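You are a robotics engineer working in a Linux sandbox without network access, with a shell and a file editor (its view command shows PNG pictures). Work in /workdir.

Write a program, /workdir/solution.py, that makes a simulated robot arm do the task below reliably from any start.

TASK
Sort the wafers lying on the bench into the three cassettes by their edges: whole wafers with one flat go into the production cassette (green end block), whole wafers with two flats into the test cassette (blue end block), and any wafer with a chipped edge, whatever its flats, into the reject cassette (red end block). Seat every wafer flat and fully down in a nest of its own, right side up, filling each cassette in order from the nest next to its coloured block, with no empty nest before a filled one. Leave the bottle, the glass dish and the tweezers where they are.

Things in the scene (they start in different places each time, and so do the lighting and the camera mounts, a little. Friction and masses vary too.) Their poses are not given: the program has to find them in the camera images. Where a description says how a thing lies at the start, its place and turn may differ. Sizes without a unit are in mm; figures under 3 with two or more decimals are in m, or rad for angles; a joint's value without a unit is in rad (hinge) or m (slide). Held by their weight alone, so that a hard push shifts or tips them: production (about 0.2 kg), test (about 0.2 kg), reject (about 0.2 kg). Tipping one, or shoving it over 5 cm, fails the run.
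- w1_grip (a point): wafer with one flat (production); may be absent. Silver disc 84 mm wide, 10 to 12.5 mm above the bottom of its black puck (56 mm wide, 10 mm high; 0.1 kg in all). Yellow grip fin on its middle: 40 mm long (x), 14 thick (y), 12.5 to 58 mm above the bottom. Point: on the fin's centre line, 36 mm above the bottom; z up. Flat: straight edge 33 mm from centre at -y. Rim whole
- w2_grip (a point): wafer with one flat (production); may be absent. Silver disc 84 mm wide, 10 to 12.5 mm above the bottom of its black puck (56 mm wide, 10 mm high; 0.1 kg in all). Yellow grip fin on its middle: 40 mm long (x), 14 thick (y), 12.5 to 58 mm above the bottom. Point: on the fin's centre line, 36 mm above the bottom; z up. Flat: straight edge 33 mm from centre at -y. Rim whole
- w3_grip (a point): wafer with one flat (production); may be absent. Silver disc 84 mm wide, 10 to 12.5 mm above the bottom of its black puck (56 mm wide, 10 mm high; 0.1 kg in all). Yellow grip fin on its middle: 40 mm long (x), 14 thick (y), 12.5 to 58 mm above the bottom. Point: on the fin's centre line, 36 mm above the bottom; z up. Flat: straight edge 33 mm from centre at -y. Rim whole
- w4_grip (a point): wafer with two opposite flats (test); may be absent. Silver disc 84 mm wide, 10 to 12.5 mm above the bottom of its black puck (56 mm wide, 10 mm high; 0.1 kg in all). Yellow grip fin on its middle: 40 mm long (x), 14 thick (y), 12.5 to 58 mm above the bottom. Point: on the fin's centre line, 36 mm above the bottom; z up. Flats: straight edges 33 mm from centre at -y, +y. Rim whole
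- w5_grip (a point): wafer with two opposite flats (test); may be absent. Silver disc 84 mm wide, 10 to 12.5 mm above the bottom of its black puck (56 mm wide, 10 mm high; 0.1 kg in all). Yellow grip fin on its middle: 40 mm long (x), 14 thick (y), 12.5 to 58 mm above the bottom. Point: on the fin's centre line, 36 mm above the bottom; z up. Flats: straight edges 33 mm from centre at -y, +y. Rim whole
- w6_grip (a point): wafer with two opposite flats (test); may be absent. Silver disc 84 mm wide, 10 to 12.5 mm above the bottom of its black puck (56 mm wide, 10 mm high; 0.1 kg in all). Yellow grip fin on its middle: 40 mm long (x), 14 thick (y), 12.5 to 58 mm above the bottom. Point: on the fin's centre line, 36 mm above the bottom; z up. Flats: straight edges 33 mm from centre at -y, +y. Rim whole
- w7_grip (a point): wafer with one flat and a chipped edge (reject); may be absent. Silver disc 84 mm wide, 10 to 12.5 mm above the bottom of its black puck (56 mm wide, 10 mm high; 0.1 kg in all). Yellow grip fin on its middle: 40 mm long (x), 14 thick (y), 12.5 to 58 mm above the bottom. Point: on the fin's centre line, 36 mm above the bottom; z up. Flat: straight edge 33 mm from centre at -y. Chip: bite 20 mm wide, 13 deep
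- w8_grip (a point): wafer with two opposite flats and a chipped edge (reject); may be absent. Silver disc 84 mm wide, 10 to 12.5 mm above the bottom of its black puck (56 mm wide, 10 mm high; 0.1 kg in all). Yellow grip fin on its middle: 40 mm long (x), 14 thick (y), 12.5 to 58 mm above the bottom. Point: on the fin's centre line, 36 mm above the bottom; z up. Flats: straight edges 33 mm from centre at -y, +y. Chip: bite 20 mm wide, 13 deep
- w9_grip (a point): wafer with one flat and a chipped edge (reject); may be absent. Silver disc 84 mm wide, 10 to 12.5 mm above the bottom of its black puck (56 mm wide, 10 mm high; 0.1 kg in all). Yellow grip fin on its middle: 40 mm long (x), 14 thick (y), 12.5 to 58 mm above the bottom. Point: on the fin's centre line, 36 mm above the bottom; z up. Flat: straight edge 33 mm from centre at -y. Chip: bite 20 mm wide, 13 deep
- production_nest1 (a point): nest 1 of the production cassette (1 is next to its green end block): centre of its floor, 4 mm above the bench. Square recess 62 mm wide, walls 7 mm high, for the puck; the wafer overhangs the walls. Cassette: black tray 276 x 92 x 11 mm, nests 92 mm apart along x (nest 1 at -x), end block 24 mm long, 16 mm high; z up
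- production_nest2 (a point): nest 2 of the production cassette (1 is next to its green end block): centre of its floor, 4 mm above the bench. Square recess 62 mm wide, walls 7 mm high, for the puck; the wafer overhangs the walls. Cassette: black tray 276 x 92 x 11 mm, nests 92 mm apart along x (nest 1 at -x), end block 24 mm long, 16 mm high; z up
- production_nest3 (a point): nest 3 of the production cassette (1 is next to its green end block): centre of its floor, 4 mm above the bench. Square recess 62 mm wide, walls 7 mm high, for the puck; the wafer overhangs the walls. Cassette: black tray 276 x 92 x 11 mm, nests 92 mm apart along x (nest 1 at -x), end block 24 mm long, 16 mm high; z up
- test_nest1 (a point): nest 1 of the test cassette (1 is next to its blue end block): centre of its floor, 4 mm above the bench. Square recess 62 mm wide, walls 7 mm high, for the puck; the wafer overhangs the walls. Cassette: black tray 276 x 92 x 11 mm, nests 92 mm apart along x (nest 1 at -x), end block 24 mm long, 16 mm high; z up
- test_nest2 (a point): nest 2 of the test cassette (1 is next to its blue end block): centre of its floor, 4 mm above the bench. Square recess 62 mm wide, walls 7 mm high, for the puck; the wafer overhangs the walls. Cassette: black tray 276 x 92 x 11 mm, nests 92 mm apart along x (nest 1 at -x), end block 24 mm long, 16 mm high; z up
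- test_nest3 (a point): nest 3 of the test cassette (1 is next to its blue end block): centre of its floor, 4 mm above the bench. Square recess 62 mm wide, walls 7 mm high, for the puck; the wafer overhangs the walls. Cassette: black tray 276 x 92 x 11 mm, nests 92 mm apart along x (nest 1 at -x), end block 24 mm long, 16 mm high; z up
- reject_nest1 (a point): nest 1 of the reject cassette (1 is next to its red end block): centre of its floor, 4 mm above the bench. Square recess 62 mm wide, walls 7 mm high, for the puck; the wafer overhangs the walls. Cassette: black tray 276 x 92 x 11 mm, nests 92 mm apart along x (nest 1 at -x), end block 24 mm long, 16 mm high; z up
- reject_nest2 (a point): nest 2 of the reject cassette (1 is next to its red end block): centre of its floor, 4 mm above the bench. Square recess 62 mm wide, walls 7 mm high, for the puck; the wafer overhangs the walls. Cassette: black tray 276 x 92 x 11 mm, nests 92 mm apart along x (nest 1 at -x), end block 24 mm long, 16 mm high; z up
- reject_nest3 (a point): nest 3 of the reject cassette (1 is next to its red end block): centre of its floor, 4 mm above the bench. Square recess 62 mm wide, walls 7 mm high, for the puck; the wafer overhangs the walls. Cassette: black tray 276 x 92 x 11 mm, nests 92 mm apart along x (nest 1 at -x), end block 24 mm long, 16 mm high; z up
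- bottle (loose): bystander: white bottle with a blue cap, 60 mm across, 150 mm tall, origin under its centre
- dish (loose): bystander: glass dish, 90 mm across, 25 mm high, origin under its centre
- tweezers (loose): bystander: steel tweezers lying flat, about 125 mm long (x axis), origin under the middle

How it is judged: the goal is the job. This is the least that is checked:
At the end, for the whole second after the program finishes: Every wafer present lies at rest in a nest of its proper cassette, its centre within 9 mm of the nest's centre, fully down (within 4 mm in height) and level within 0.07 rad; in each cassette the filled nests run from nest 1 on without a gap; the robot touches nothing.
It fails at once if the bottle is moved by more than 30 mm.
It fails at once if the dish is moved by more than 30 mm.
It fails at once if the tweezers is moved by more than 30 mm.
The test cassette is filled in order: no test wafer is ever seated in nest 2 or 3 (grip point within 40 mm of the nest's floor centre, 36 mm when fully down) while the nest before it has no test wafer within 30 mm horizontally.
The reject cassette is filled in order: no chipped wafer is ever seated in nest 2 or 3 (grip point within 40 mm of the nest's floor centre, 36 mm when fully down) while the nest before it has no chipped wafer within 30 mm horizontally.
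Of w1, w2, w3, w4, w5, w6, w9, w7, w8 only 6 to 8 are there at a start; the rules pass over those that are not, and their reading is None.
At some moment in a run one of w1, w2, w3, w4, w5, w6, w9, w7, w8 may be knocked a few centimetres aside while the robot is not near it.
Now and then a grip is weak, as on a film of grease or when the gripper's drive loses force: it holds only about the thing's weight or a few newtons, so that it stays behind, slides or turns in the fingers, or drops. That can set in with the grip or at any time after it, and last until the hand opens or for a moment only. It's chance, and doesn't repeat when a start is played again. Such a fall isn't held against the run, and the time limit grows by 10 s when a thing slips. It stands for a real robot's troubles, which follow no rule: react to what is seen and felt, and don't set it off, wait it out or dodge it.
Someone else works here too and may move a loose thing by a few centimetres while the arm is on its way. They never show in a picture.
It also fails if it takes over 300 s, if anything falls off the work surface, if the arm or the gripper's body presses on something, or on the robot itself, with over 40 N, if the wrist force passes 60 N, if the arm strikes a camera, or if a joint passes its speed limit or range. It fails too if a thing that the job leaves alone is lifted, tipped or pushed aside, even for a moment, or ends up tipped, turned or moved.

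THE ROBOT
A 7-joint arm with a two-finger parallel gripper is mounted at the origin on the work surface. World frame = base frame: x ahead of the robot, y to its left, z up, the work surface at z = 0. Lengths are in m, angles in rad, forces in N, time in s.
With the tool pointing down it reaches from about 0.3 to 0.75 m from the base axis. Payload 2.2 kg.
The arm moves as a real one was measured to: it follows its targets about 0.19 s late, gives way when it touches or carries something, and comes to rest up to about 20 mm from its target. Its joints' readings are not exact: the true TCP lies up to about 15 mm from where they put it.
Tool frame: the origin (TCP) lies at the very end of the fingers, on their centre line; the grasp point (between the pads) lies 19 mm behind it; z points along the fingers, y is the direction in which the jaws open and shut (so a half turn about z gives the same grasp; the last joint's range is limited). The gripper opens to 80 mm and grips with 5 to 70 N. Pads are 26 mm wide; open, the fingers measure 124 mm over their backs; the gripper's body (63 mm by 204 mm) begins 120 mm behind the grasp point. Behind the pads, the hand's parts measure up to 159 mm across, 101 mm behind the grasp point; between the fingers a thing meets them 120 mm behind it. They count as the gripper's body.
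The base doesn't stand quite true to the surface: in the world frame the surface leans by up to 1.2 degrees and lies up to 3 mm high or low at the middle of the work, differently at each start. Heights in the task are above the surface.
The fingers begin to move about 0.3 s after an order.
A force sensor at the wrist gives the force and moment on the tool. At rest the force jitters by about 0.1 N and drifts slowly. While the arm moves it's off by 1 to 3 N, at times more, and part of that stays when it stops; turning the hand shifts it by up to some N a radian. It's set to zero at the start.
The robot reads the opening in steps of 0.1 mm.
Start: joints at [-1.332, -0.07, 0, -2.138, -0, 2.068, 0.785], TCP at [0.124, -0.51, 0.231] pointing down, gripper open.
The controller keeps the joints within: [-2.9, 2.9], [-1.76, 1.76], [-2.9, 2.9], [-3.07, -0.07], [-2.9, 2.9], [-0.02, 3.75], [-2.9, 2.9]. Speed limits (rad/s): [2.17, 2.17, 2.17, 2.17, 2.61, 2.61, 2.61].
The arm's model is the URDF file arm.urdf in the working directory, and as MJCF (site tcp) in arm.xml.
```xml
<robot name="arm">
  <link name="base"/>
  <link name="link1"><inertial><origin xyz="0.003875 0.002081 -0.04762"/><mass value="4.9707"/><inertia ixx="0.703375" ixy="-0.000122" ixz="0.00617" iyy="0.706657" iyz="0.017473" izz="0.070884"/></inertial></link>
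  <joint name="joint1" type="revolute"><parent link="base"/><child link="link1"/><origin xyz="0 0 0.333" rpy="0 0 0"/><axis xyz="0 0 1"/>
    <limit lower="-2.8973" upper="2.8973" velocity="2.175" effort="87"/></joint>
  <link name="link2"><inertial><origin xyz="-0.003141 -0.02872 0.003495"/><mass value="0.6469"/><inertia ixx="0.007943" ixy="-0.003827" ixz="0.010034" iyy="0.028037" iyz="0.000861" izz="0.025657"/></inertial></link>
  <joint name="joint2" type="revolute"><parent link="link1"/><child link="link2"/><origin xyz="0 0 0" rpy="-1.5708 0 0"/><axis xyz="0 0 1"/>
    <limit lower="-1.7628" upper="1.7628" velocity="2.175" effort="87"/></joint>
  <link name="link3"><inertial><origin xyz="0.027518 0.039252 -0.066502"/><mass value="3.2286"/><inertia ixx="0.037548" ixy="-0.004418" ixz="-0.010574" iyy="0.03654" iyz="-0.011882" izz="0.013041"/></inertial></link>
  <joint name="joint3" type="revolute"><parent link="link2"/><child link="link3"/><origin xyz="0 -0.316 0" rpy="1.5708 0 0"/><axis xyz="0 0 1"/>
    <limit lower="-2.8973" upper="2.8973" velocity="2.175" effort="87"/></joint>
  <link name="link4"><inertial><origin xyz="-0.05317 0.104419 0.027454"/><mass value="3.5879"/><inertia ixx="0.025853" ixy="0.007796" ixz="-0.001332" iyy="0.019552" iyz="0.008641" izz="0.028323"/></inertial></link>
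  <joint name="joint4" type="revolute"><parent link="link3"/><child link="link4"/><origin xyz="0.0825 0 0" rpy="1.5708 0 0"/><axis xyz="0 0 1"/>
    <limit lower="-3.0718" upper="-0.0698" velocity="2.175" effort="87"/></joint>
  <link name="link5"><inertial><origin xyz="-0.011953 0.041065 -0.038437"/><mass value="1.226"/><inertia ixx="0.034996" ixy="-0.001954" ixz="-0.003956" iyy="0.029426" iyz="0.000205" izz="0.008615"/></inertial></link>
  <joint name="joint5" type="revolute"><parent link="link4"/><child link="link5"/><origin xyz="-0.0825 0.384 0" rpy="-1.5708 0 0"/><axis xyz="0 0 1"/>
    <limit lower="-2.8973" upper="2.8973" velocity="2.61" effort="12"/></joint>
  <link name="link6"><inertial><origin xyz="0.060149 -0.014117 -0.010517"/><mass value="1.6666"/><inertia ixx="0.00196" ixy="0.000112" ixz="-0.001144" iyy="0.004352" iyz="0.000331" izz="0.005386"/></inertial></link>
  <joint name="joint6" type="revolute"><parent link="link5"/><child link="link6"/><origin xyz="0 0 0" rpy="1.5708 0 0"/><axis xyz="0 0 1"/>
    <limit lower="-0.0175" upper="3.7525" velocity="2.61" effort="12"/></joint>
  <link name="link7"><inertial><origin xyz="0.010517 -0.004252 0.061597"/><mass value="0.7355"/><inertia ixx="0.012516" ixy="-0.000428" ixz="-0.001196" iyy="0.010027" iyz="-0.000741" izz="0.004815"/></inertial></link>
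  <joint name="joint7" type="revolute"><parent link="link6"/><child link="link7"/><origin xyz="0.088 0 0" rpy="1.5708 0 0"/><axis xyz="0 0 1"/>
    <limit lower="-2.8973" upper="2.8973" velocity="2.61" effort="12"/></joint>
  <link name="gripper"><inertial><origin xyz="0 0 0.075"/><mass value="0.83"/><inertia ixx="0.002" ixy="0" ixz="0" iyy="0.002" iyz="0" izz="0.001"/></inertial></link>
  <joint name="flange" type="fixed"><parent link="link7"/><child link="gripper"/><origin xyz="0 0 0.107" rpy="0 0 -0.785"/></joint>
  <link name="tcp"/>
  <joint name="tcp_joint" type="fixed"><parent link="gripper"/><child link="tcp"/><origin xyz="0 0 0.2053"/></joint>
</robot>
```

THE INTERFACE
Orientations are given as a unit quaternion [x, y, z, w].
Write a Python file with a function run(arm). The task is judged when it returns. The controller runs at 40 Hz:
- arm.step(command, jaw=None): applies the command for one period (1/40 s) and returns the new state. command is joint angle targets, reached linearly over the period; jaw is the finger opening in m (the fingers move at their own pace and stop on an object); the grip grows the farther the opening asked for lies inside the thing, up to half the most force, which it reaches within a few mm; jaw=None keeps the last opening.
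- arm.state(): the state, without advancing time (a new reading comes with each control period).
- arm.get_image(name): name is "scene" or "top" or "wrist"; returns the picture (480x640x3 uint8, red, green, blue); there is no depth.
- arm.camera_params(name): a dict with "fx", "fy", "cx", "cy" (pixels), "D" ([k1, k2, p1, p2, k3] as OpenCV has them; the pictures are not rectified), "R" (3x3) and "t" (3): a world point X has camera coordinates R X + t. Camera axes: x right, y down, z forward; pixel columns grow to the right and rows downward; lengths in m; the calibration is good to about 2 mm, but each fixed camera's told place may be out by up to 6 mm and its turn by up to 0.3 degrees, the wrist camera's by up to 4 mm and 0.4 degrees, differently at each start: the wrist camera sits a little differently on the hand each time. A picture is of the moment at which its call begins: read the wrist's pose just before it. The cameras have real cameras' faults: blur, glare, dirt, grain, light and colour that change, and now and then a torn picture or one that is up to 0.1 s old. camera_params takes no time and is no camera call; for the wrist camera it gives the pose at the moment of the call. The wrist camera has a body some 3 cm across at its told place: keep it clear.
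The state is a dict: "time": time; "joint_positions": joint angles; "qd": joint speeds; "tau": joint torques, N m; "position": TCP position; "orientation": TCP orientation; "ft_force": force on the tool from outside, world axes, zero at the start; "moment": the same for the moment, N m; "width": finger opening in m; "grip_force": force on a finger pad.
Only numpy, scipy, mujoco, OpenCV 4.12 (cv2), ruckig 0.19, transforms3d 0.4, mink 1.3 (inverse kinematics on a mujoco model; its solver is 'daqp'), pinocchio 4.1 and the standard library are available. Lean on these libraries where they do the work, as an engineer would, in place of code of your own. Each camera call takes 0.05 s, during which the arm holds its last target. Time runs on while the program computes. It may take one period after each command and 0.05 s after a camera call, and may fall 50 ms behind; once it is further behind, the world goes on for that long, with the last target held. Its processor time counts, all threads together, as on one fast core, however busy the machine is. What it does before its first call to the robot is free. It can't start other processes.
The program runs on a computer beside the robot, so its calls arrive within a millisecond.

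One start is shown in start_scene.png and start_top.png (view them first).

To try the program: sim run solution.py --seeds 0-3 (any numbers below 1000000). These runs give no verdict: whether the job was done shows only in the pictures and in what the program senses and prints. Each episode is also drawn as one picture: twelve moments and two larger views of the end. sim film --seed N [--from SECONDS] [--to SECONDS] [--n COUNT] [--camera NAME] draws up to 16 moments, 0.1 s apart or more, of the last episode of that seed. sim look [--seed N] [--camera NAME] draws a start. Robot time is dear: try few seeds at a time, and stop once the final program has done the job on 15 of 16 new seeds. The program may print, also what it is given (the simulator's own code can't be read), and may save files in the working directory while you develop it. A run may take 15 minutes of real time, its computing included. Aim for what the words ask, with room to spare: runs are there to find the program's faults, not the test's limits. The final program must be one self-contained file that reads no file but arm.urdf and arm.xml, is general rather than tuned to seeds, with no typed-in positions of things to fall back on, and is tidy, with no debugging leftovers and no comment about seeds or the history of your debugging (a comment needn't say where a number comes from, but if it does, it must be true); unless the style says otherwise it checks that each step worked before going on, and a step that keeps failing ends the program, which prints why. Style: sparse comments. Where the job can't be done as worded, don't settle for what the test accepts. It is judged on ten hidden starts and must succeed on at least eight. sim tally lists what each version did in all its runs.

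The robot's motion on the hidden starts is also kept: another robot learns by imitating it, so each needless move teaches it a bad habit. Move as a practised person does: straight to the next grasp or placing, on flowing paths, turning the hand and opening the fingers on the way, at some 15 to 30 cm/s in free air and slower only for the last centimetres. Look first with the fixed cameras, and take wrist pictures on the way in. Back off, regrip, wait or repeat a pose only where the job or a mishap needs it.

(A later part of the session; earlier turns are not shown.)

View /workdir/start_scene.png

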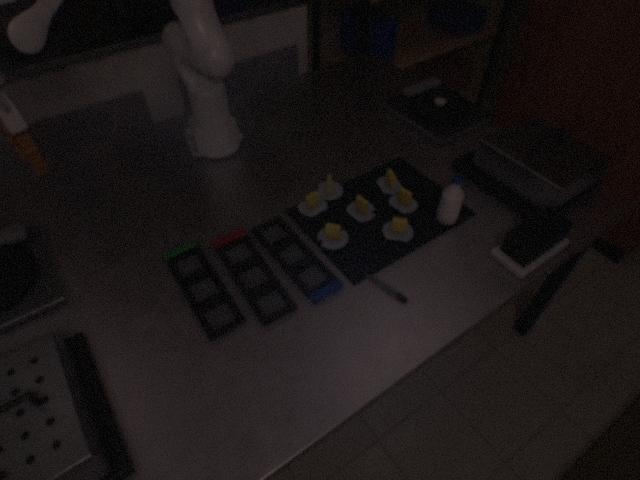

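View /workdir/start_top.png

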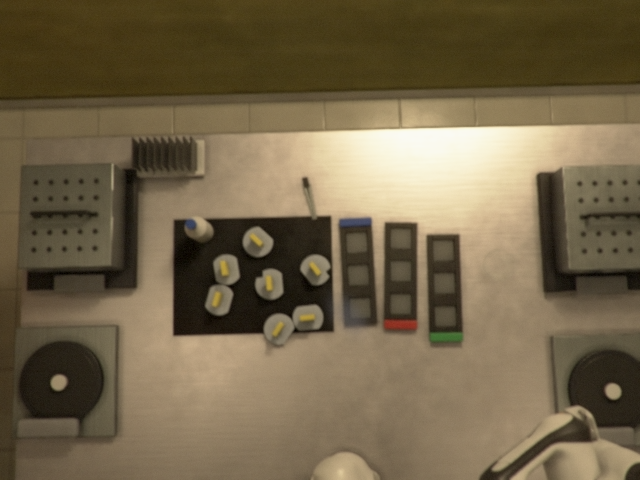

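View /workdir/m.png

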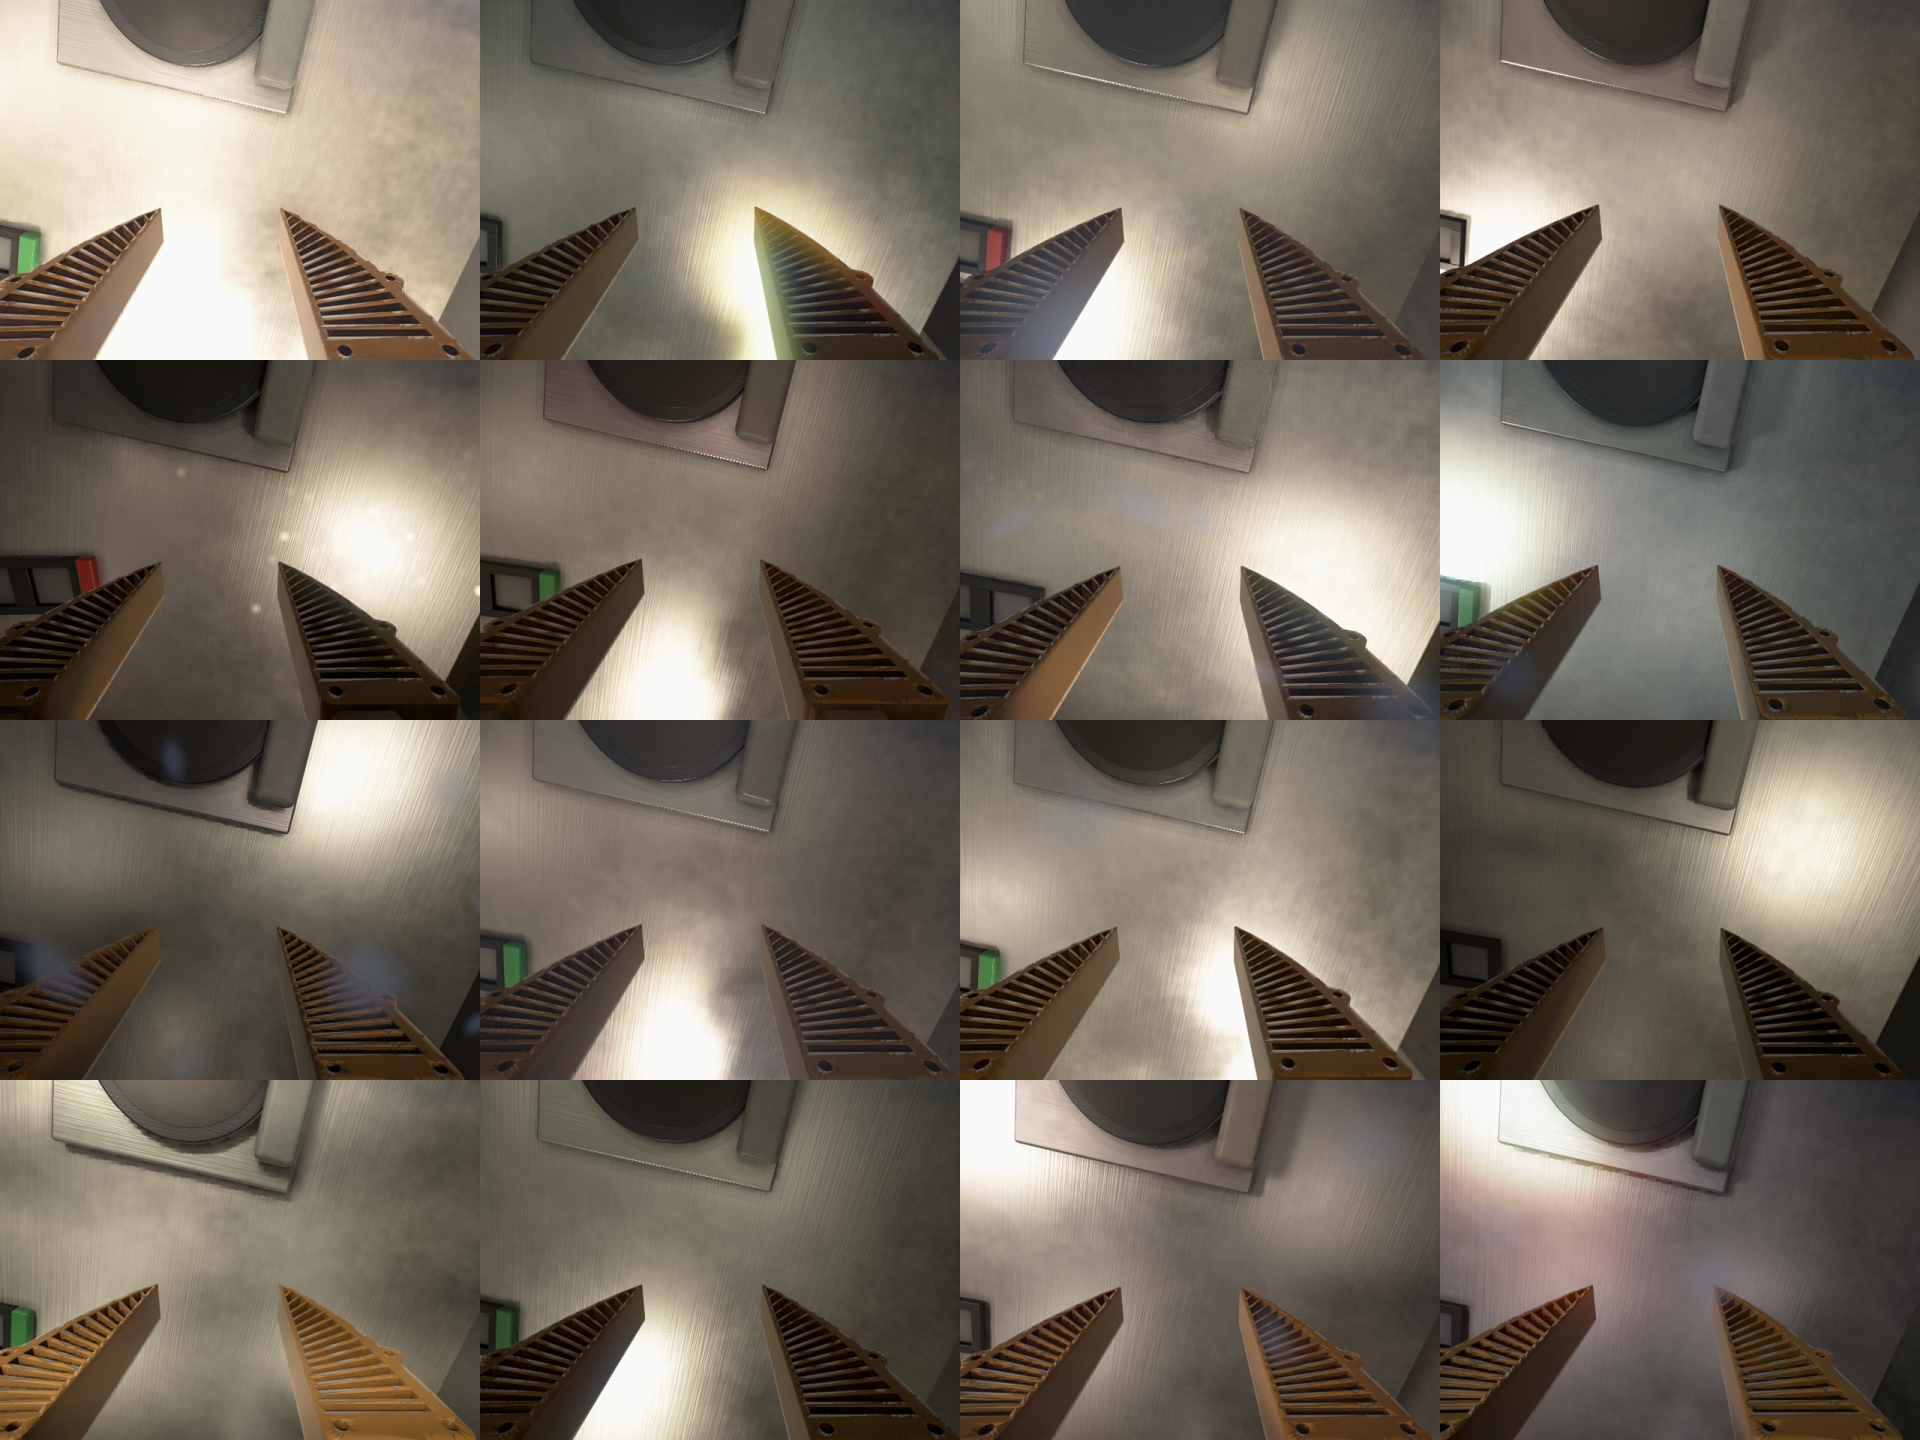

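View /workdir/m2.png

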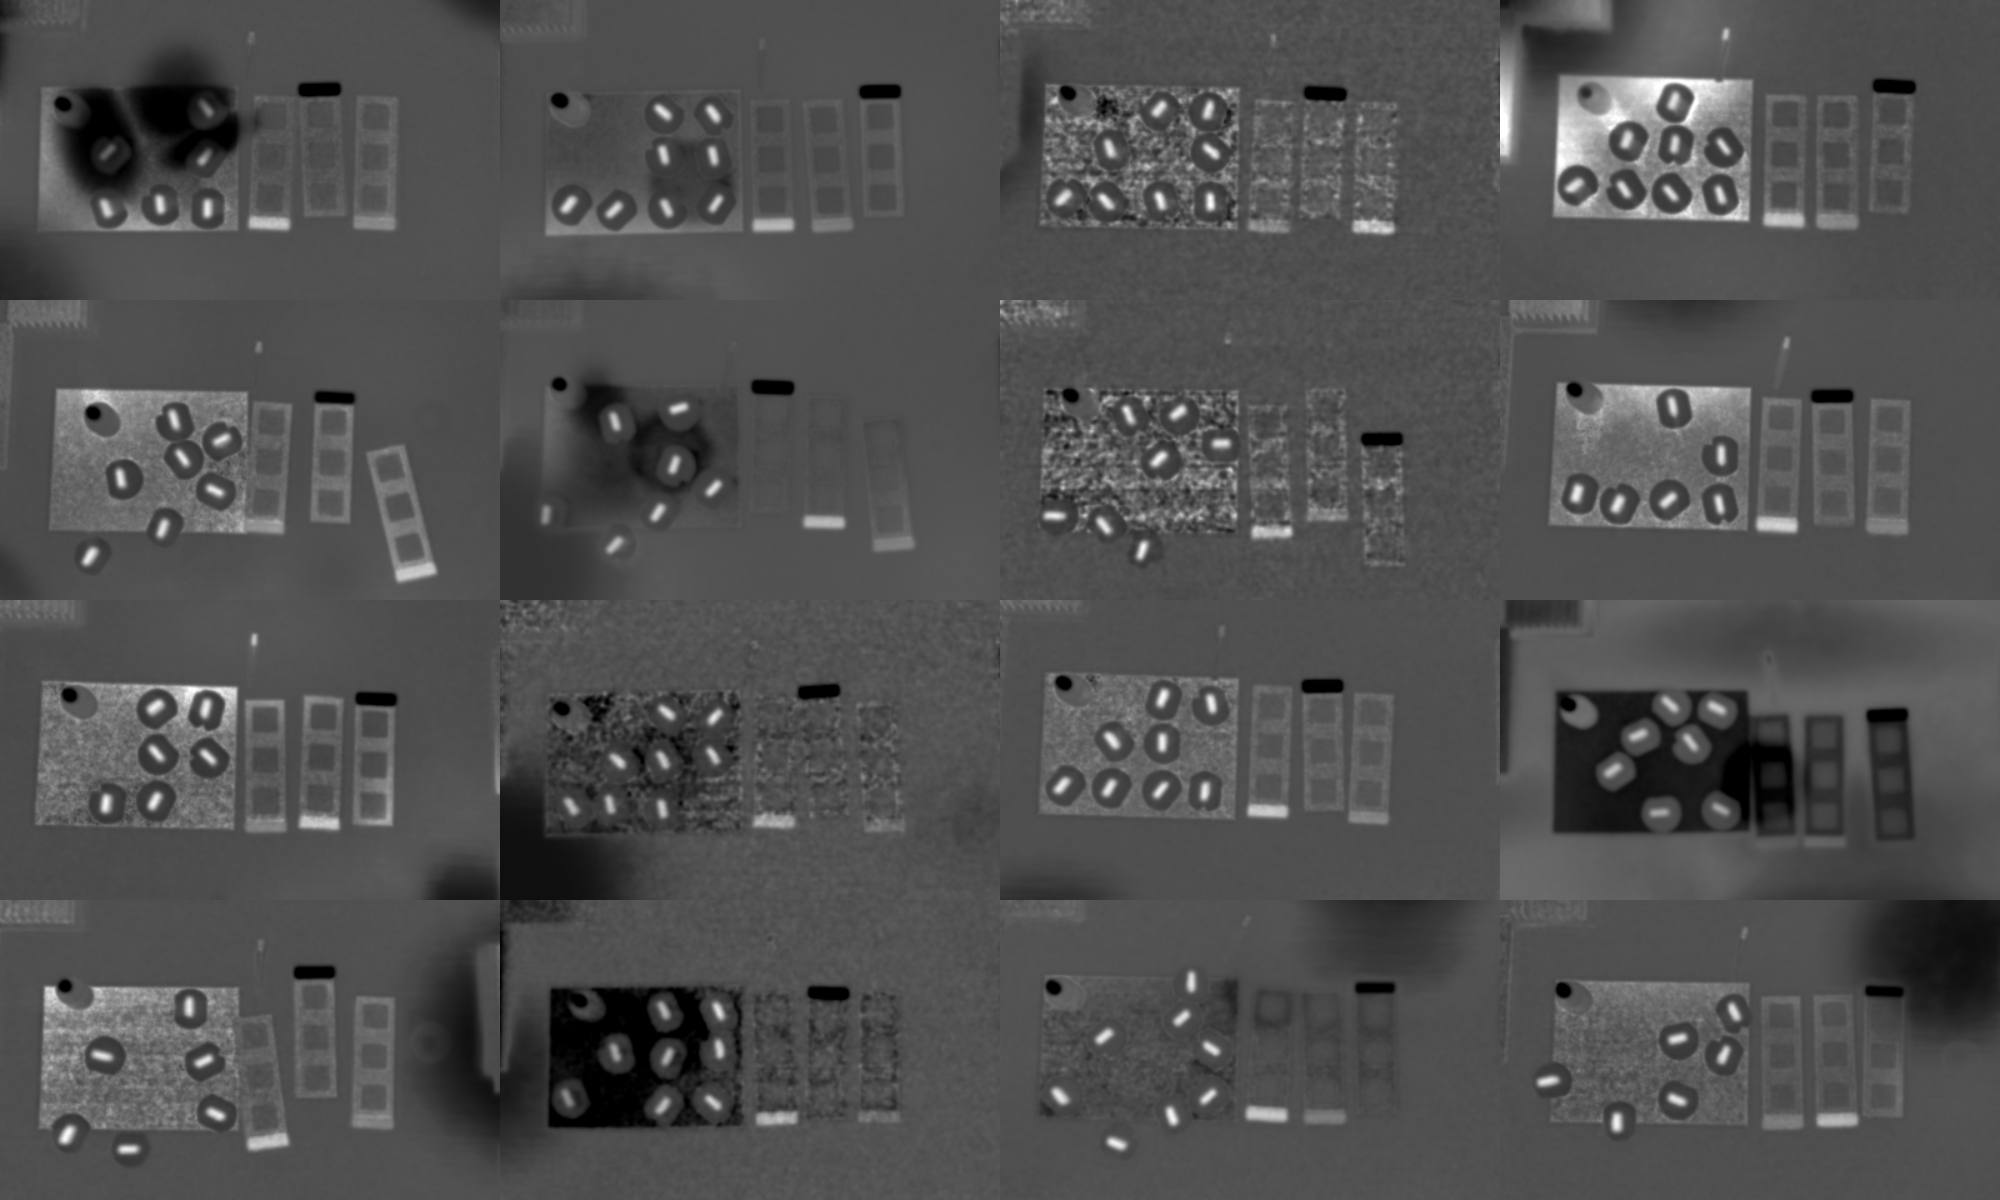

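```bash
cd /workdir; cat > top.py <<'E'
import cv2, numpy as np
from scipy.optimize import minimize
from scipy.spatial.transform import Rotation

def rot_z(a):
    c, s = np.cos(a), np.sin(a)
    return np.array([[c, -s, 0], [s, c, 0], [0, 0, 1.0]])

class View:
    def __init__(self, image, params):
        self.image = image
        self.K = np.array([[params["fx"], 0, params["cx"]], [0, params["fy"], params["cy"]], [0, 0, 1.0]])
        self.D = np.asarray(params["D"], float)
        self.R = np.asarray(params["R"], float)
        self.eye = -self.R.T @ np.asarray(params["t"], float)
    def project(self, points):
        points = np.asarray(points, float)
        local = (points.reshape(-1, 3) - self.eye) @ self.R.T
        uv = cv2.projectPoints(local, np.zeros(3), np.zeros(3), self.K, self.D)[0]
        return uv.reshape(points.shape[:-1] + (2,))
    def on_plane(self, pixels, z):
        pixels = np.asarray(pixels, float)
        xy = cv2.undistortPoints(pixels.reshape(-1, 1, 2), self.K, self.D)[:, 0]
        rays = np.c_[xy, np.ones(len(xy))] @ self.R
        return (self.eye + rays * ((z - self.eye[2]) / rays[:, 2:])).reshape(pixels.shape[:-1] + (3,))

def sample(image, uv):
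    uv = np.asarray(uv, np.float32)
    out = cv2.remap(image, uv.reshape(-1, uv.shape[-2], 2), None, cv2.INTER_LINEAR, borderMode=cv2.BORDER_REPLICATE)
    return out.reshape(uv.shape[:-1] + image.shape[2:])

def balanced(view):
    rgb = cv2.GaussianBlur(view.image.astype(np.float32), (0, 0), 0.8)
    gx, gy = np.meshgrid(np.linspace(0.25, 0.8, 20), np.linspace(-0.5, 0.5, 30))
    bench = sample(rgb, view.project(np.dstack([gx, gy, 0 * gx]))).reshape(-1, 3)
    grey = bench.mean(1)
    mid = np.median(bench[(grey > np.percentile(grey, 35)) & (grey < np.percentile(grey, 75))], axis=0)
    return rgb / mid.astype(np.float32)

def blobs(view, contrast, width, floor, z):
    kernel = cv2.getStructuringElement(cv2.MORPH_RECT, (width, width))
    peak = cv2.morphologyEx(contrast, cv2.MORPH_TOPHAT, kernel)
    count, labels, stats, centres = cv2.connectedComponentsWithStats((peak > floor).astype(np.uint8))
    found = []
    for i in range(1, count):
        x, y, w, h, area = stats[i]
        if area < 20: continue
        c = view.on_plane(centres[i], z)
        if not (0.2 < np.hypot(*c[:2]) < 0.9 and c[0] > 0.15 and abs(c[1]) < 0.56): continue
        patch = peak[y:y + h, x:x + w] * (labels[y:y + h, x:x + w] == i)
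        v, u = np.nonzero(patch > 0.5 * patch.max())
        if len(u) < 12: continue
        pts = view.on_plane(np.c_[u + x, v + y], z)[:, :2]
        spread, axes = np.linalg.eigh(np.cov(pts.T))
        found.append((np.average(pts, axis=0, weights=patch[v, u]), np.arctan2(axes[1, 1], axes[0, 1]), *np.sqrt(12 * np.abs(spread[::-1])), patch.max()))
    return found

if __name__=='__main__':
    import pickle,glob,time
    np.set_printoptions(precision=3,suppress=True)
    for f in sorted(glob.glob('data/s??.pkl')):
        d=pickle.load(open(f,'rb')); v=View(d['top'][0],d['top_p'])
        t=time.time()
        r,g,b=cv2.split(balanced(v))
        print(f)
        for n,c,w,fl,z in (('Y',np.minimum(r,g)-b,11,.08,.05),('R',r-np.maximum(g,b),17,.1,.016),('G',g-np.maximum(r,b),17,.1,.016),('B',b-np.maximum(r,g),17,.1,.016)):
            print('  ',n,' | '.join(f'{p[0]:.2f},{p[1]:.2f} {L*1e3:.0f}x{W*1e3:.0f} {m:.2f}' for p,a,L,W,m in blobs(v,c,w,fl,z)))
    print(time.time()-t)
E
python3 top.py
```

```text
data/s00.pkl
   Y 0.67,0.09 34x13 0.36 | 0.62,0.13 19x9 0.10 | 0.58,0.31 36x16 0.31 | 0.56,0.10 31x14 0.46 | 0.46,0.19 36x14 0.56 | 0.45,0.31 37x16 0.53 | 0.45,0.09 34x15 0.55 | 0.41,0.30 75x13 0.14 | 0.41,0.21 31x11 0.11
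   R 0.68,0.39 49x21 0.14 | 0.67,0.09 44x22 0.20 | 0.66,0.26 44x13 0.13 | 0.62,0.14 54x12 0.13 | 0.58,0.32 42x20 0.21 | 0.57,0.10 40x18 0.16 | 0.51,0.10 39x27 0.15 | 0.46,0.19 35x22 0.14 | 0.45,0.31 34x16 0.13 | 0.45,0.09 35x22 0.14 | 0.44,0.14 30x27 0.15 | 0.42,-0.04 88x24 0.62
   G 0.68,0.39 28x10 0.11 | 0.67,0.09 41x20 0.16 | 0.58,0.32 40x17 0.18 | 0.58,0.09 24x10 0.15 | 0.41,-0.27 85x20 0.25
   B 0.72,-0.16 88x23 0.43 | 0.69,0.42 27x23 0.43 | 0.60,0.12 21x11 0.11 | 0.54,0.09 41x18 0.12 | 0.50,0.20 25x6 0.11 | 0.44,0.09 86x70 0.19 | 0.43,0.20 74x34 0.23 | 0.43,0.30 70x34 0.20 | 0.42,0.02 36x11 0.12
data/s01.pkl
   Y 0.66,0.21 38x15 0.62 | 0.66,0.10 36x16 0.62 | 0.57,0.21 37x14 0.60 | 0.56,0.10 37x14 0.59 | 0.46,0.42 35x17 0.67 | 0.46,0.09 37x15 0.63 | 0.45,0.20 36x15 0.59 | 0.45,0.32 37x15 0.66 | 0.45,0.36 18x9 0.09
   R 0.66,0.21 51x26 0.18 | 0.66,0.10 49x25 0.17 | 0.66,0.15 37x25 0.16 | 0.62,0.15 28x21 0.11 | 0.61,0.20 68x15 0.15 | 0.61,0.12 26x18 0.14 | 0.57,0.21 49x27 0.18 | 0.56,0.10 48x25 0.18 | 0.55,0.15 33x25 0.12 | 0.51,0.21 26x21 0.12 | 0.51,0.10 35x18 0.13 | 0.46,0.42 47x29 0.17 | 0.46,0.09 48x25 0.19 | 0.42,0.30 410x75 0.21 | 0.45,0.20 46x27 0.18 | 0.45,0.32 49x26 0.17 | 0.44,0.15 37x26 0.17 | 0.41,-0.03 87x24 0.73
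   G 0.41,0.03 31x9 0.12 | 0.40,-0.16 87x21 0.34
   B 0.70,-0.28 89x24 0.47 | 0.70,0.44 27x24 0.56 | 0.65,0.21 87x67 0.15 | 0.65,0.10 90x64 0.15 | 0.55,0.21 85x64 0.15 | 0.55,0.10 89x64 0.15 | 0.45,0.42 81x77 0.27 | 0.44,0.09 79x68 0.25 | 0.44,0.32 82x72 0.27 | 0.43,0.21 87x58 0.26 | 0.41,0.03 32x9 0.12 | 0.40,-0.10 34x19 0.29
data/s02.pkl
   Y 0.84,-0.05 16x11 0.12 | 0.72,0.42 58x11 0.19 | 0.71,0.20 35x13 0.12 | 0.71,0.17 20x9 0.13 | 0.71,0.08 58x21 0.16 | 0.68,0.43 23x17 0.17 | 0.67,0.20 35x16 0.62 | 0.67,0.09 37x14 0.62 | 0.67,0.14 18x15 0.11 | 0.62,0.13 40x13 0.13 | 0.62,0.33 23x8 0.11 | 0.61,0.04 53x18 0.13 | 0.62,0.09 52x12 0.18 | 0.58,0.31 37x15 0.60 | 0.58,0.08 37x16 0.69 | 0.57,0.03 18x9 0.12 | 0.55,0.56 26x18 0.16 | 0.54,0.22 25x13 0.14 | 0.46,0.31 36x15 0.71 | 0.52,0.31 24x9 0.12 | 0.52,0.08 25x22 0.16 | 0.48,0.45 71x18 0.20 | 0.51,-0.03 29x13 0.13 | 0.47,0.41 38x15 0.57 | 0.47,0.19 36x15 0.63 | 0.47,0.08 35x15 0.63 | 0.45,0.03 23x10 0.11 | 0.42,0.40 40x18 0.16 | 0.42,0.37 15x10 0.11 | 0.41,0.30 104x15 0.17 | 0.41,0.19 17x11 0.12 | 0.42,0.09 35x11 0.12 | 0.41,0.04 25x12 0.12
   R 0.71,0.45 39x34 0.42 | 0.71,0.23 27x15 0.14 | 0.70,0.15 45x34 0.20 | 0.68,0.21 43x26 0.32 | 0.68,0.09 46x23 0.32 | 0.62,0.10 64x21 0.20 | 0.58,0.31 49x23 0.32 | 0.58,0.09 49x22 0.31 | 0.52,0.31 41x31 0.19 | 0.52,0.08 50x30 0.21 | 0.45,0.44 138x71 0.24 | 0.46,0.32 48x23 0.35 | 0.47,0.41 45x28 0.33 | 0.47,0.20 44x21 0.29 | 0.47,0.09 43x22 0.31 | 0.46,0.25 38x16 0.15 | 0.41,-0.28 88x24 0.68 | 0.41,0.21 22x14 0.13
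   G 0.71,0.45 39x32 0.24 | 0.47,0.34 57x10 0.14 | 0.47,0.45 28x9 0.14 | 0.46,0.30 32x12 0.14 | 0.43,0.44 21x13 0.13 | 0.41,-0.04 86x23 0.46
   B 0.67,0.50 112x29 0.18 | 0.72,-0.17 88x23 0.54 | 0.71,0.41 27x24 0.66 | 0.67,0.20 94x72 0.28 | 0.67,0.10 88x75 0.28 | 0.68,0.00 31x25 0.15 | 0.64,0.01 40x22 0.13 | 0.64,-0.23 40x19 0.14 | 0.62,-0.11 37x9 0.11 | 0.58,0.31 96x68 0.26 | 0.57,0.09 82x79 0.25 | 0.59,-0.23 33x18 0.12 | 0.57,-0.11 21x13 0.12 | 0.54,0.01 41x18 0.14 | 0.53,-0.23 41x19 0.14 | 0.53,0.54 19x14 0.12 | 0.49,-0.11 98x13 0.14 | 0.48,0.41 93x74 0.25 | 0.46,0.31 89x73 0.25 | 0.47,0.20 90x63 0.25 | 0.47,0.09 94x75 0.23 | 0.50,0.01 28x10 0.12 | 0.47,-0.22 49x17 0.14 | 0.43,0.01 47x19 0.18
data/s03.pkl
   Y 0.82,0.08 25x13 0.16 | 0.70,0.39 27x19 0.34 | 0.71,0.19 66x17 0.32 | 0.70,0.26 26x10 0.10 | 0.66,0.19 36x15 0.51 | 0.61,0.20 46x14 0.18 | 0.57,0.29 34x15 0.49 | 0.57,0.19 37x15 0.51 | 0.56,0.08 37x15 0.60 | 0.52,0.29 26x19 0.15 | 0.51,0.20 22x14 0.10 | 0.48,0.44 85x17 0.16 | 0.51,0.08 35x18 0.17 | 0.47,0.41 36x16 0.53 | 0.46,0.30 37x15 0.60 | 0.46,0.19 37x15 0.58 | 0.46,0.08 37x15 0.58 | 0.46,0.24 34x17 0.15 | 0.46,0.34 17x9 0.12 | 0.42,-0.16 63x4 0.11 | 0.41,0.07 16x10 0.10
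   R 0.82,0.08 26x16 0.17 | 0.71,0.40 31x16 0.15 | 0.71,0.18 78x20 0.15 | 0.66,0.20 42x25 0.24 | 0.60,0.23 85x44 0.23 | 0.57,0.30 38x25 0.29 | 0.57,0.19 40x22 0.31 | 0.57,0.14 52x33 0.24 | 0.57,0.08 45x22 0.33 | 0.43,0.15 301x113 0.32 | 0.52,0.30 45x27 0.23 | 0.51,0.20 50x30 0.26 | 0.44,0.43 123x61 0.24 | 0.48,0.35 43x33 0.27 | 0.47,0.41 46x29 0.29 | 0.46,0.30 46x23 0.33 | 0.46,0.20 45x22 0.33 | 0.46,0.09 44x22 0.31 | 0.40,-0.06 87x25 0.63
   G 0.70,0.54 58x8 0.13 | 0.71,0.40 41x32 0.22 | 0.68,0.18 73x60 0.17 | 0.55,0.18 60x40 0.14 | 0.56,0.27 36x14 0.13 | 0.47,0.42 84x65 0.19 | 0.45,0.29 77x50 0.18 | 0.44,0.19 78x51 0.17 | 0.44,0.08 70x56 0.17 | 0.41,0.00 27x24 0.28 | 0.40,-0.18 87x24 0.43
   B 0.71,-0.30 88x23 0.44 | 0.68,0.40 26x25 0.41 | 0.67,0.19 88x66 0.52 | 0.66,0.00 57x23 0.15 | 0.58,0.30 87x77 0.32 | 0.57,0.19 84x71 0.34 | 0.41,0.00 35x25 0.33 | 0.56,0.08 82x76 0.30 | 0.48,0.41 87x73 0.49 | 0.46,0.29 82x76 0.38 | 0.45,0.19 81x77 0.43 | 0.45,0.09 84x70 0.42 | 0.45,-0.12 26x11 0.11 | 0.40,-0.12 24x22 0.39
data/s04.pkl
   Y 0.64,0.19 40x16 0.60 | 0.60,0.08 36x16 0.46 | 0.59,0.13 72x24 0.14 | 0.59,0.19 21x13 0.14 | 0.56,0.17 39x16 0.48 | 0.51,0.30 39x16 0.58 | 0.52,0.13 27x17 0.13 | 0.49,0.09 38x15 0.43 | 0.40,0.21 36x16 0.54 | 0.34,0.36 38x17 0.63
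   R 0.70,0.36 63x34 0.20 | 0.70,0.19 56x24 0.13 | 0.68,-0.20 47x23 0.14 | 0.64,0.19 42x21 0.20 | 0.60,0.13 85x29 0.13 | 0.60,0.08 33x15 0.15 | 0.59,0.20 19x14 0.14 | 0.56,0.17 42x16 0.16 | 0.51,0.31 46x24 0.21 | 0.49,0.09 31x10 0.12 | 0.43,-0.17 93x23 0.14 | 0.43,-0.05 23x14 0.12 | 0.40,0.21 38x20 0.17 | 0.37,-0.30 71x15 0.13 | 0.36,-0.38 36x9 0.11 | 0.34,0.37 43x25 0.21 | 0.31,-0.36 88x24 0.64
   G 0.66,0.35 61x50 0.21 | 0.41,-0.02 86x21 0.29
   B 0.70,-0.18 86x21 0.36 | 0.66,0.37 28x24 0.50 | 0.63,0.19 123x78 0.22 | 0.62,0.10 63x22 0.12 | 0.61,0.05 33x10 0.11 | 0.55,-0.23 55x27 0.12 | 0.51,0.29 83x76 0.16 | 0.46,0.07 38x9 0.11 | 0.42,0.20 81x47 0.17 | 0.37,0.36 19x18 0.15
data/s05.pkl
   Y 0.66,0.16 36x16 0.55 | 0.63,0.30 37x14 0.48 | 0.54,0.17 36x15 0.52 | 0.48,0.08 36x15 0.54 | 0.43,0.45 36x16 0.44 | 0.43,0.20 35x15 0.52 | 0.36,0.30 38x15 0.46
   R 0.72,0.40 32x25 0.18 | 0.67,0.16 43x21 0.27 | 0.64,0.30 42x21 0.27 | 0.54,0.17 42x22 0.28 | 0.48,0.08 41x21 0.26 | 0.43,0.46 44x21 0.21 | 0.43,0.21 41x22 0.25 | 0.40,-0.16 88x23 0.66 | 0.36,0.30 40x18 0.20
   G 0.72,0.40 18x15 0.12 | 0.35,-0.31 86x21 0.31 | 0.36,0.33 19x12 0.13
   B 0.73,0.43 25x23 0.52 | 0.71,-0.05 87x24 0.45 | 0.45,0.09 27x12 0.11 | 0.41,0.19 21x12 0.13
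data/s06.pkl
   Y 0.69,0.30 29x20 0.13 | 0.69,0.22 25x11 0.11 | 0.66,0.26 41x15 0.58 | 0.66,0.15 35x17 0.56 | 0.62,0.34 20x11 0.13 | 0.63,0.10 41x16 0.12 | 0.61,0.17 20x17 0.11 | 0.59,0.06 36x16 0.55 | 0.59,0.21 21x9 0.12 | 0.57,0.44 25x16 0.12 | 0.56,0.19 36x16 0.66 | 0.53,0.04 16x11 0.13 | 0.51,-0.07 22x10 0.11 | 0.51,-0.29 22x10 0.11 | 0.43,0.35 46x16 0.14 | 0.46,-0.15 19x9 0.10 | 0.43,0.42 40x14 0.59 | 0.43,0.23 14x11 0.11 | 0.41,0.31 37x14 0.60 | 0.36,0.22 37x15 0.65
   R 0.66,0.27 47x23 0.23 | 0.67,0.15 41x25 0.22 | 0.63,0.19 97x32 0.15 | 0.63,0.12 24x11 0.14 | 0.60,0.06 45x24 0.22 | 0.56,0.20 45x25 0.23 | 0.43,0.43 50x23 0.24 | 0.42,0.36 54x27 0.17 | 0.41,0.31 46x25 0.23 | 0.40,-0.06 86x23 0.59 | 0.36,0.23 46x24 0.27
   G 0.44,-0.18 88x23 0.34
   B 0.70,0.40 28x23 0.51 | 0.66,0.26 84x77 0.20 | 0.65,0.15 88x66 0.19 | 0.59,0.05 101x72 0.20 | 0.61,-0.31 86x22 0.39 | 0.55,0.19 88x73 0.23 | 0.55,-0.24 22x12 0.11 | 0.52,0.00 19x13 0.12 | 0.46,0.00 88x23 0.14 | 0.47,-0.12 72x24 0.13 | 0.44,0.40 84x44 0.21 | 0.42,0.31 90x58 0.21 | 0.45,-0.24 23x11 0.13 | 0.40,0.43 47x21 0.13 | 0.39,0.22 47x21 0.18
data/s07.pkl
   Y 0.81,-0.05 28x15 0.15 | 0.70,0.44 29x18 0.11 | 0.71,0.19 73x16 0.18 | 0.67,0.19 38x15 0.61 | 0.56,0.08 38x15 0.60 | 0.51,0.08 27x16 0.14 | 0.47,0.39 34x17 0.53 | 0.46,0.35 49x17 0.16 | 0.46,0.19 37x16 0.55 | 0.45,0.30 36x16 0.55 | 0.45,0.08 38x15 0.60 | 0.46,0.24 19x14 0.11
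   R 0.70,0.45 35x22 0.14 | 0.67,0.20 51x21 0.22 | 0.56,0.08 49x23 0.23 | 0.51,0.08 56x28 0.16 | 0.47,0.40 48x28 0.21 | 0.46,0.35 54x17 0.16 | 0.46,0.25 50x32 0.16 | 0.46,0.20 44x27 0.21 | 0.46,0.14 37x33 0.16 | 0.45,0.31 46x28 0.22 | 0.46,0.08 47x23 0.23 | 0.41,0.20 87x21 0.13 | 0.41,-0.04 87x24 0.74 | 0.41,0.08 54x13 0.12 | 0.40,0.30 67x8 0.12
   G 0.42,-0.29 88x24 0.40
   B 0.70,0.42 27x23 0.56 | 0.67,0.19 82x74 0.28 | 0.71,-0.16 86x23 0.51 | 0.64,0.01 146x17 0.16 | 0.65,-0.10 59x15 0.11 | 0.67,-0.22 42x20 0.11 | 0.56,0.08 84x77 0.19 | 0.47,0.39 87x74 0.20 | 0.46,0.20 85x79 0.22 | 0.45,0.30 85x79 0.21 | 0.45,0.08 83x74 0.21 | 0.42,0.01 49x9 0.14
data/s08.pkl
   Y 0.82,-0.01 26x14 0.21 | 0.71,0.18 24x8 0.10 | 0.71,0.08 69x17 0.16 | 0.66,0.20 35x19 0.62 | 0.66,0.09 37x16 0.62 | 0.68,-0.05 44x9 0.10 | 0.61,0.20 35x17 0.14 | 0.61,0.08 22x18 0.16 | 0.56,0.19 38x15 0.63 | 0.56,0.08 37x15 0.66 | 0.51,0.19 38x17 0.15 | 0.46,0.19 36x16 0.55 | 0.45,0.30 35x16 0.46 | 0.46,-0.32 28x7 0.09
   R 0.83,-0.02 26x12 0.13 | 0.69,0.11 225x79 0.18 | 0.67,0.20 47x31 0.20 | 0.66,0.09 50x23 0.20 | 0.69,-0.17 91x19 0.12 | 0.62,-0.32 162x66 0.14 | 0.61,0.20 52x23 0.16 | 0.61,0.09 50x32 0.19 | 0.56,0.20 49x26 0.21 | 0.55,0.14 41x36 0.16 | 0.56,0.08 50x25 0.22 | 0.51,0.19 51x24 0.15 | 0.46,0.20 43x23 0.16 | 0.45,0.31 37x19 0.14 | 0.44,0.25 25x20 0.12 | 0.42,-0.17 88x23 0.54
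   G 0.69,-0.24 28x15 0.13 | 0.41,-0.05 86x20 0.34
   B 0.69,0.40 26x24 0.52 | 0.67,0.20 86x76 0.32 | 0.67,0.08 84x72 0.36 | 0.70,-0.29 87x22 0.49 | 0.65,0.01 100x12 0.21 | 0.65,-0.11 108x33 0.17 | 0.63,-0.23 125x20 0.16 | 0.56,0.19 82x80 0.23 | 0.56,0.08 82x77 0.25 | 0.45,-0.23 94x19 0.15 | 0.46,0.19 84x78 0.19 | 0.45,0.30 86x76 0.17 | 0.41,-0.11 26x19 0.31 | 0.41,0.01 28x14 0.13
data/s09.pkl
   Y 0.67,0.19 35x16 0.54 | 0.66,0.08 35x16 0.57 | 0.65,0.14 25x19 0.12 | 0.61,0.11 20x11 0.12 | 0.57,0.09 36x15 0.49 | 0.57,0.20 38x15 0.50 | 0.57,0.30 34x15 0.51 | 0.56,0.55 51x13 0.11 | 0.54,0.23 38x9 0.14 | 0.52,0.31 41x10 0.12 | 0.52,0.08 31x7 0.12 | 0.47,0.32 38x14 0.47 | 0.47,0.40 39x15 0.48 | 0.48,0.45 20x16 0.12 | 0.46,0.20 38x15 0.49 | 0.45,0.35 16x10 0.13 | 0.42,0.39 30x17 0.11
   R 0.68,0.19 47x22 0.26 | 0.66,0.08 46x24 0.27 | 0.65,0.14 28x23 0.17 | 0.62,0.12 25x21 0.13 | 0.58,0.09 45x23 0.27 | 0.57,0.30 45x22 0.26 | 0.57,0.20 47x26 0.26 | 0.55,0.23 19x11 0.15 | 0.55,0.14 26x10 0.13 | 0.53,0.18 15x11 0.13 | 0.52,0.32 39x9 0.13 | 0.47,0.32 44x25 0.24 | 0.47,0.41 44x26 0.27 | 0.48,0.46 15x13 0.12 | 0.46,0.20 44x25 0.26 | 0.45,0.45 35x26 0.14 | 0.42,-0.04 88x23 0.56 | 0.42,0.30 41x28 0.16
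   G 0.58,0.21 41x21 0.12 | 0.53,0.27 21x9 0.12 | 0.41,-0.29 87x22 0.38
   B 0.72,-0.16 88x23 0.44 | 0.69,0.21 71x30 0.18 | 0.69,0.43 28x24 0.44 | 0.68,0.06 62x22 0.15 | 0.67,0.11 54x12 0.14 | 0.66,0.16 19x13 0.13 | 0.62,0.09 42x23 0.22 | 0.60,0.30 30x10 0.11 | 0.55,0.07 59x25 0.17 | 0.55,0.26 20x12 0.13 | 0.51,0.41 28x18 0.12 | 0.51,0.33 28x10 0.13 | 0.49,0.20 41x14 0.13 | 0.45,0.29 26x13 0.13 | 0.44,0.17 17x14 0.14 | 0.43,0.19 15x11 0.13
data/s10.pkl
   Y 0.67,0.19 36x17 0.69 | 0.66,0.08 38x15 0.64 | 0.61,0.20 31x14 0.12 | 0.57,0.30 37x15 0.65 | 0.57,0.19 37x13 0.65 | 0.56,0.24 19x13 0.11 | 0.51,0.30 25x17 0.12 | 0.51,0.19 33x18 0.14 | 0.47,0.41 37x18 0.72 | 0.47,0.35 28x17 0.15 | 0.46,0.30 37x16 0.71 | 0.46,0.19 38x15 0.70 | 0.46,0.14 32x19 0.13 | 0.46,0.09 36x15 0.64 | 0.41,0.40 24x14 0.10 | 0.41,0.30 33x14 0.10
   R 0.67,0.19 41x23 0.14 | 0.65,0.08 33x13 0.11 | 0.63,0.17 115x29 0.14 | 0.57,0.31 35x18 0.12 | 0.57,0.19 33x18 0.13 | 0.56,0.25 35x27 0.15 | 0.51,0.30 50x23 0.13 | 0.48,0.17 135x44 0.14 | 0.47,0.36 57x27 0.16 | 0.47,0.41 43x21 0.14 | 0.46,0.31 42x22 0.14 | 0.47,0.25 40x30 0.16 | 0.46,0.19 43x21 0.14 | 0.46,0.09 37x18 0.13 | 0.42,-0.05 87x23 0.68 | 0.40,0.41 26x6 0.12 | 0.40,0.31 65x6 0.12
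   G 0.41,-0.28 86x21 0.35
   B 0.70,0.42 28x25 0.54 | 0.71,-0.17 87x25 0.44 | 0.66,0.19 88x74 0.15 | 0.65,0.09 87x70 0.14 | 0.56,0.30 91x73 0.15 | 0.56,0.20 87x75 0.16 | 0.46,0.40 86x74 0.16 | 0.46,0.30 84x80 0.16 | 0.46,0.19 83x80 0.16 | 0.47,0.11 89x37 0.15 | 0.45,0.07 65x20 0.15 | 0.46,-0.11 30x13 0.11 | 0.41,0.02 26x10 0.11
data/s11.pkl
   Y 0.68,0.40 30x16 0.16 | 0.67,0.20 39x15 0.42 | 0.66,0.09 37x15 0.45 | 0.65,0.42 29x18 0.19 | 0.60,0.27 36x16 0.37 | 0.59,0.15 38x15 0.38 | 0.57,-0.09 26x10 0.10 | 0.53,0.32 36x17 0.44 | 0.44,0.01 87x11 0.14 | 0.44,0.08 35x15 0.41 | 0.43,0.22 39x15 0.35
   R 0.66,0.40 64x59 0.16 | 0.61,-0.09 74x16 0.12 | 0.61,0.27 32x12 0.12 | 0.53,0.33 39x18 0.11 | 0.44,0.01 80x7 0.14 | 0.44,0.09 46x25 0.14 | 0.39,-0.03 77x27 0.20 | 0.37,-0.15 89x24 0.40
   G 0.44,0.09 45x23 0.13 | 0.37,-0.04 88x22 0.25
   B 0.70,0.39 39x16 0.14 | 0.70,0.08 22x11 0.12 | 0.68,0.43 27x23 0.36 | 0.65,-0.29 87x23 0.26 | 0.65,0.45 25x12 0.12 | 0.45,0.03 38x15 0.14 | 0.37,-0.09 22x14 0.23
data/s12.pkl
   Y 0.67,0.14 40x13 0.54 | 0.56,0.33 40x15 0.56 | 0.55,0.10 37x16 0.63 | 0.44,0.08 36x15 0.61 | 0.39,0.40 37x18 0.57 | 0.36,0.26 40x13 0.55 | 0.31,-0.55 160x15 0.18
   R 0.71,0.46 25x16 0.12 | 0.68,0.14 44x28 0.17 | 0.61,0.11 52x6 0.12 | 0.56,0.33 48x25 0.17 | 0.55,0.11 49x27 0.18 | 0.56,-0.40 28x8 0.13 | 0.49,0.10 39x14 0.14 | 0.43,0.07 42x26 0.17 | 0.39,0.40 40x25 0.15 | 0.37,-0.04 87x24 0.61 | 0.36,0.27 47x24 0.16
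   G 0.42,-0.27 86x22 0.37
   B 0.76,-0.14 87x24 0.45 | 0.72,0.42 25x22 0.42 | 0.67,0.13 90x73 0.22 | 0.56,-0.20 205x24 0.13 | 0.61,-0.49 17x10 0.10 | 0.57,0.32 83x79 0.21 | 0.55,0.10 83x76 0.20 | 0.53,-0.07 19x9 0.11 | 0.50,-0.52 40x24 0.14 | 0.49,-0.08 23x12 0.11 | 0.44,0.07 86x72 0.17 | 0.42,0.40 76x31 0.19 | 0.38,0.27 56x26 0.17
data/s13.pkl
   Y 0.70,0.37 23x9 0.13 | 0.61,0.46 174x8 0.16 | 0.67,0.20 38x16 0.46 | 0.66,0.08 36x14 0.50 | 0.61,0.55 120x15 0.21 | 0.66,0.39 44x20 0.17 | 0.58,0.08 37x16 0.45 | 0.57,0.31 37x16 0.42 | 0.56,0.19 35x15 0.45 | 0.47,0.41 39x16 0.39 | 0.46,0.09 37x15 0.47 | 0.45,0.20 36x15 0.42 | 0.42,0.45 52x16 0.19
   R 0.64,0.47 161x7 0.17 | 0.68,0.38 64x49 0.24 | 0.67,0.21 46x24 0.31 | 0.67,0.08 44x24 0.25 | 0.58,0.08 45x23 0.23 | 0.58,0.32 44x23 0.30 | 0.56,0.20 44x24 0.31 | 0.47,0.42 43x22 0.34 | 0.46,0.10 45x23 0.24 | 0.45,0.21 44x26 0.25 | 0.42,0.46 47x15 0.24 | 0.42,-0.05 88x24 0.68
   G 0.68,0.38 67x38 0.16 | 0.66,0.21 58x30 0.14 | 0.57,0.31 54x32 0.13 | 0.58,0.20 44x21 0.13 | 0.47,0.42 52x28 0.15 | 0.42,-0.28 89x21 0.30
   B 0.71,-0.17 86x24 0.43 | 0.69,0.40 28x23 0.37 | 0.70,0.21 34x9 0.13 | 0.69,0.07 18x13 0.12 | 0.62,0.08 37x14 0.33 | 0.53,0.53 38x13 0.12 | 0.45,0.06 27x12 0.13 | 0.42,0.42 27x7 0.11
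data/s14.pkl
   Y 0.70,0.13 38x15 0.61 | 0.72,-0.27 90x15 0.17 | 0.62,0.15 36x16 0.57 | 0.58,0.32 36x16 0.50 | 0.56,0.09 35x14 0.47 | 0.44,0.41 36x17 0.52 | 0.45,0.09 37x15 0.54 | 0.41,0.17 35x15 0.63 | 0.34,0.29 36x16 0.59
   R 0.71,0.14 42x19 0.30 | 0.73,-0.28 90x15 0.19 | 0.63,0.16 41x20 0.27 | 0.58,0.33 43x20 0.22 | 0.56,0.09 40x18 0.21 | 0.44,0.42 40x21 0.22 | 0.45,0.09 41x19 0.24 | 0.41,0.17 40x19 0.27 | 0.41,-0.04 89x24 0.87 | 0.34,0.29 41x20 0.27
   G 0.73,-0.28 85x11 0.14 | 0.41,-0.17 87x24 0.46
   B 0.69,0.45 28x25 0.58 | 0.71,-0.28 86x20 0.38 | 0.66,0.14 36x10 0.36 | 0.41,-0.11 34x21 0.42
data/s15.pkl
   Y 0.71,-0.28 88x17 0.22 | 0.65,0.06 39x15 0.60 | 0.58,0.18 37x17 0.65 | 0.59,0.06 28x15 0.15 | 0.56,0.13 26x17 0.16 | 0.55,0.08 38x17 0.66 | 0.49,0.47 42x16 0.60 | 0.45,0.18 38x15 0.61 | 0.40,0.31 37x18 0.56
   R 0.72,-0.28 91x19 0.23 | 0.65,0.06 44x25 0.16 | 0.59,0.06 31x19 0.17 | 0.59,0.19 45x27 0.17 | 0.56,0.13 43x25 0.18 | 0.55,0.08 45x25 0.15 | 0.49,0.47 43x22 0.14 | 0.45,0.18 41x24 0.15 | 0.40,0.32 44x20 0.15 | 0.41,-0.17 87x24 0.63
   G 0.72,-0.31 43x14 0.14 | 0.40,-0.05 86x23 0.35
   B 0.69,0.45 29x25 0.57 | 0.70,-0.27 70x15 0.29 | 0.65,0.05 92x80 0.19 | 0.63,-0.10 122x13 0.12 | 0.58,0.18 82x81 0.16 | 0.55,0.08 81x80 0.16 | 0.49,0.45 76x41 0.16 | 0.45,0.18 83x79 0.16 | 0.42,0.31 73x41 0.15 | 0.41,-0.11 26x24 0.32
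0.019287586212158203
```

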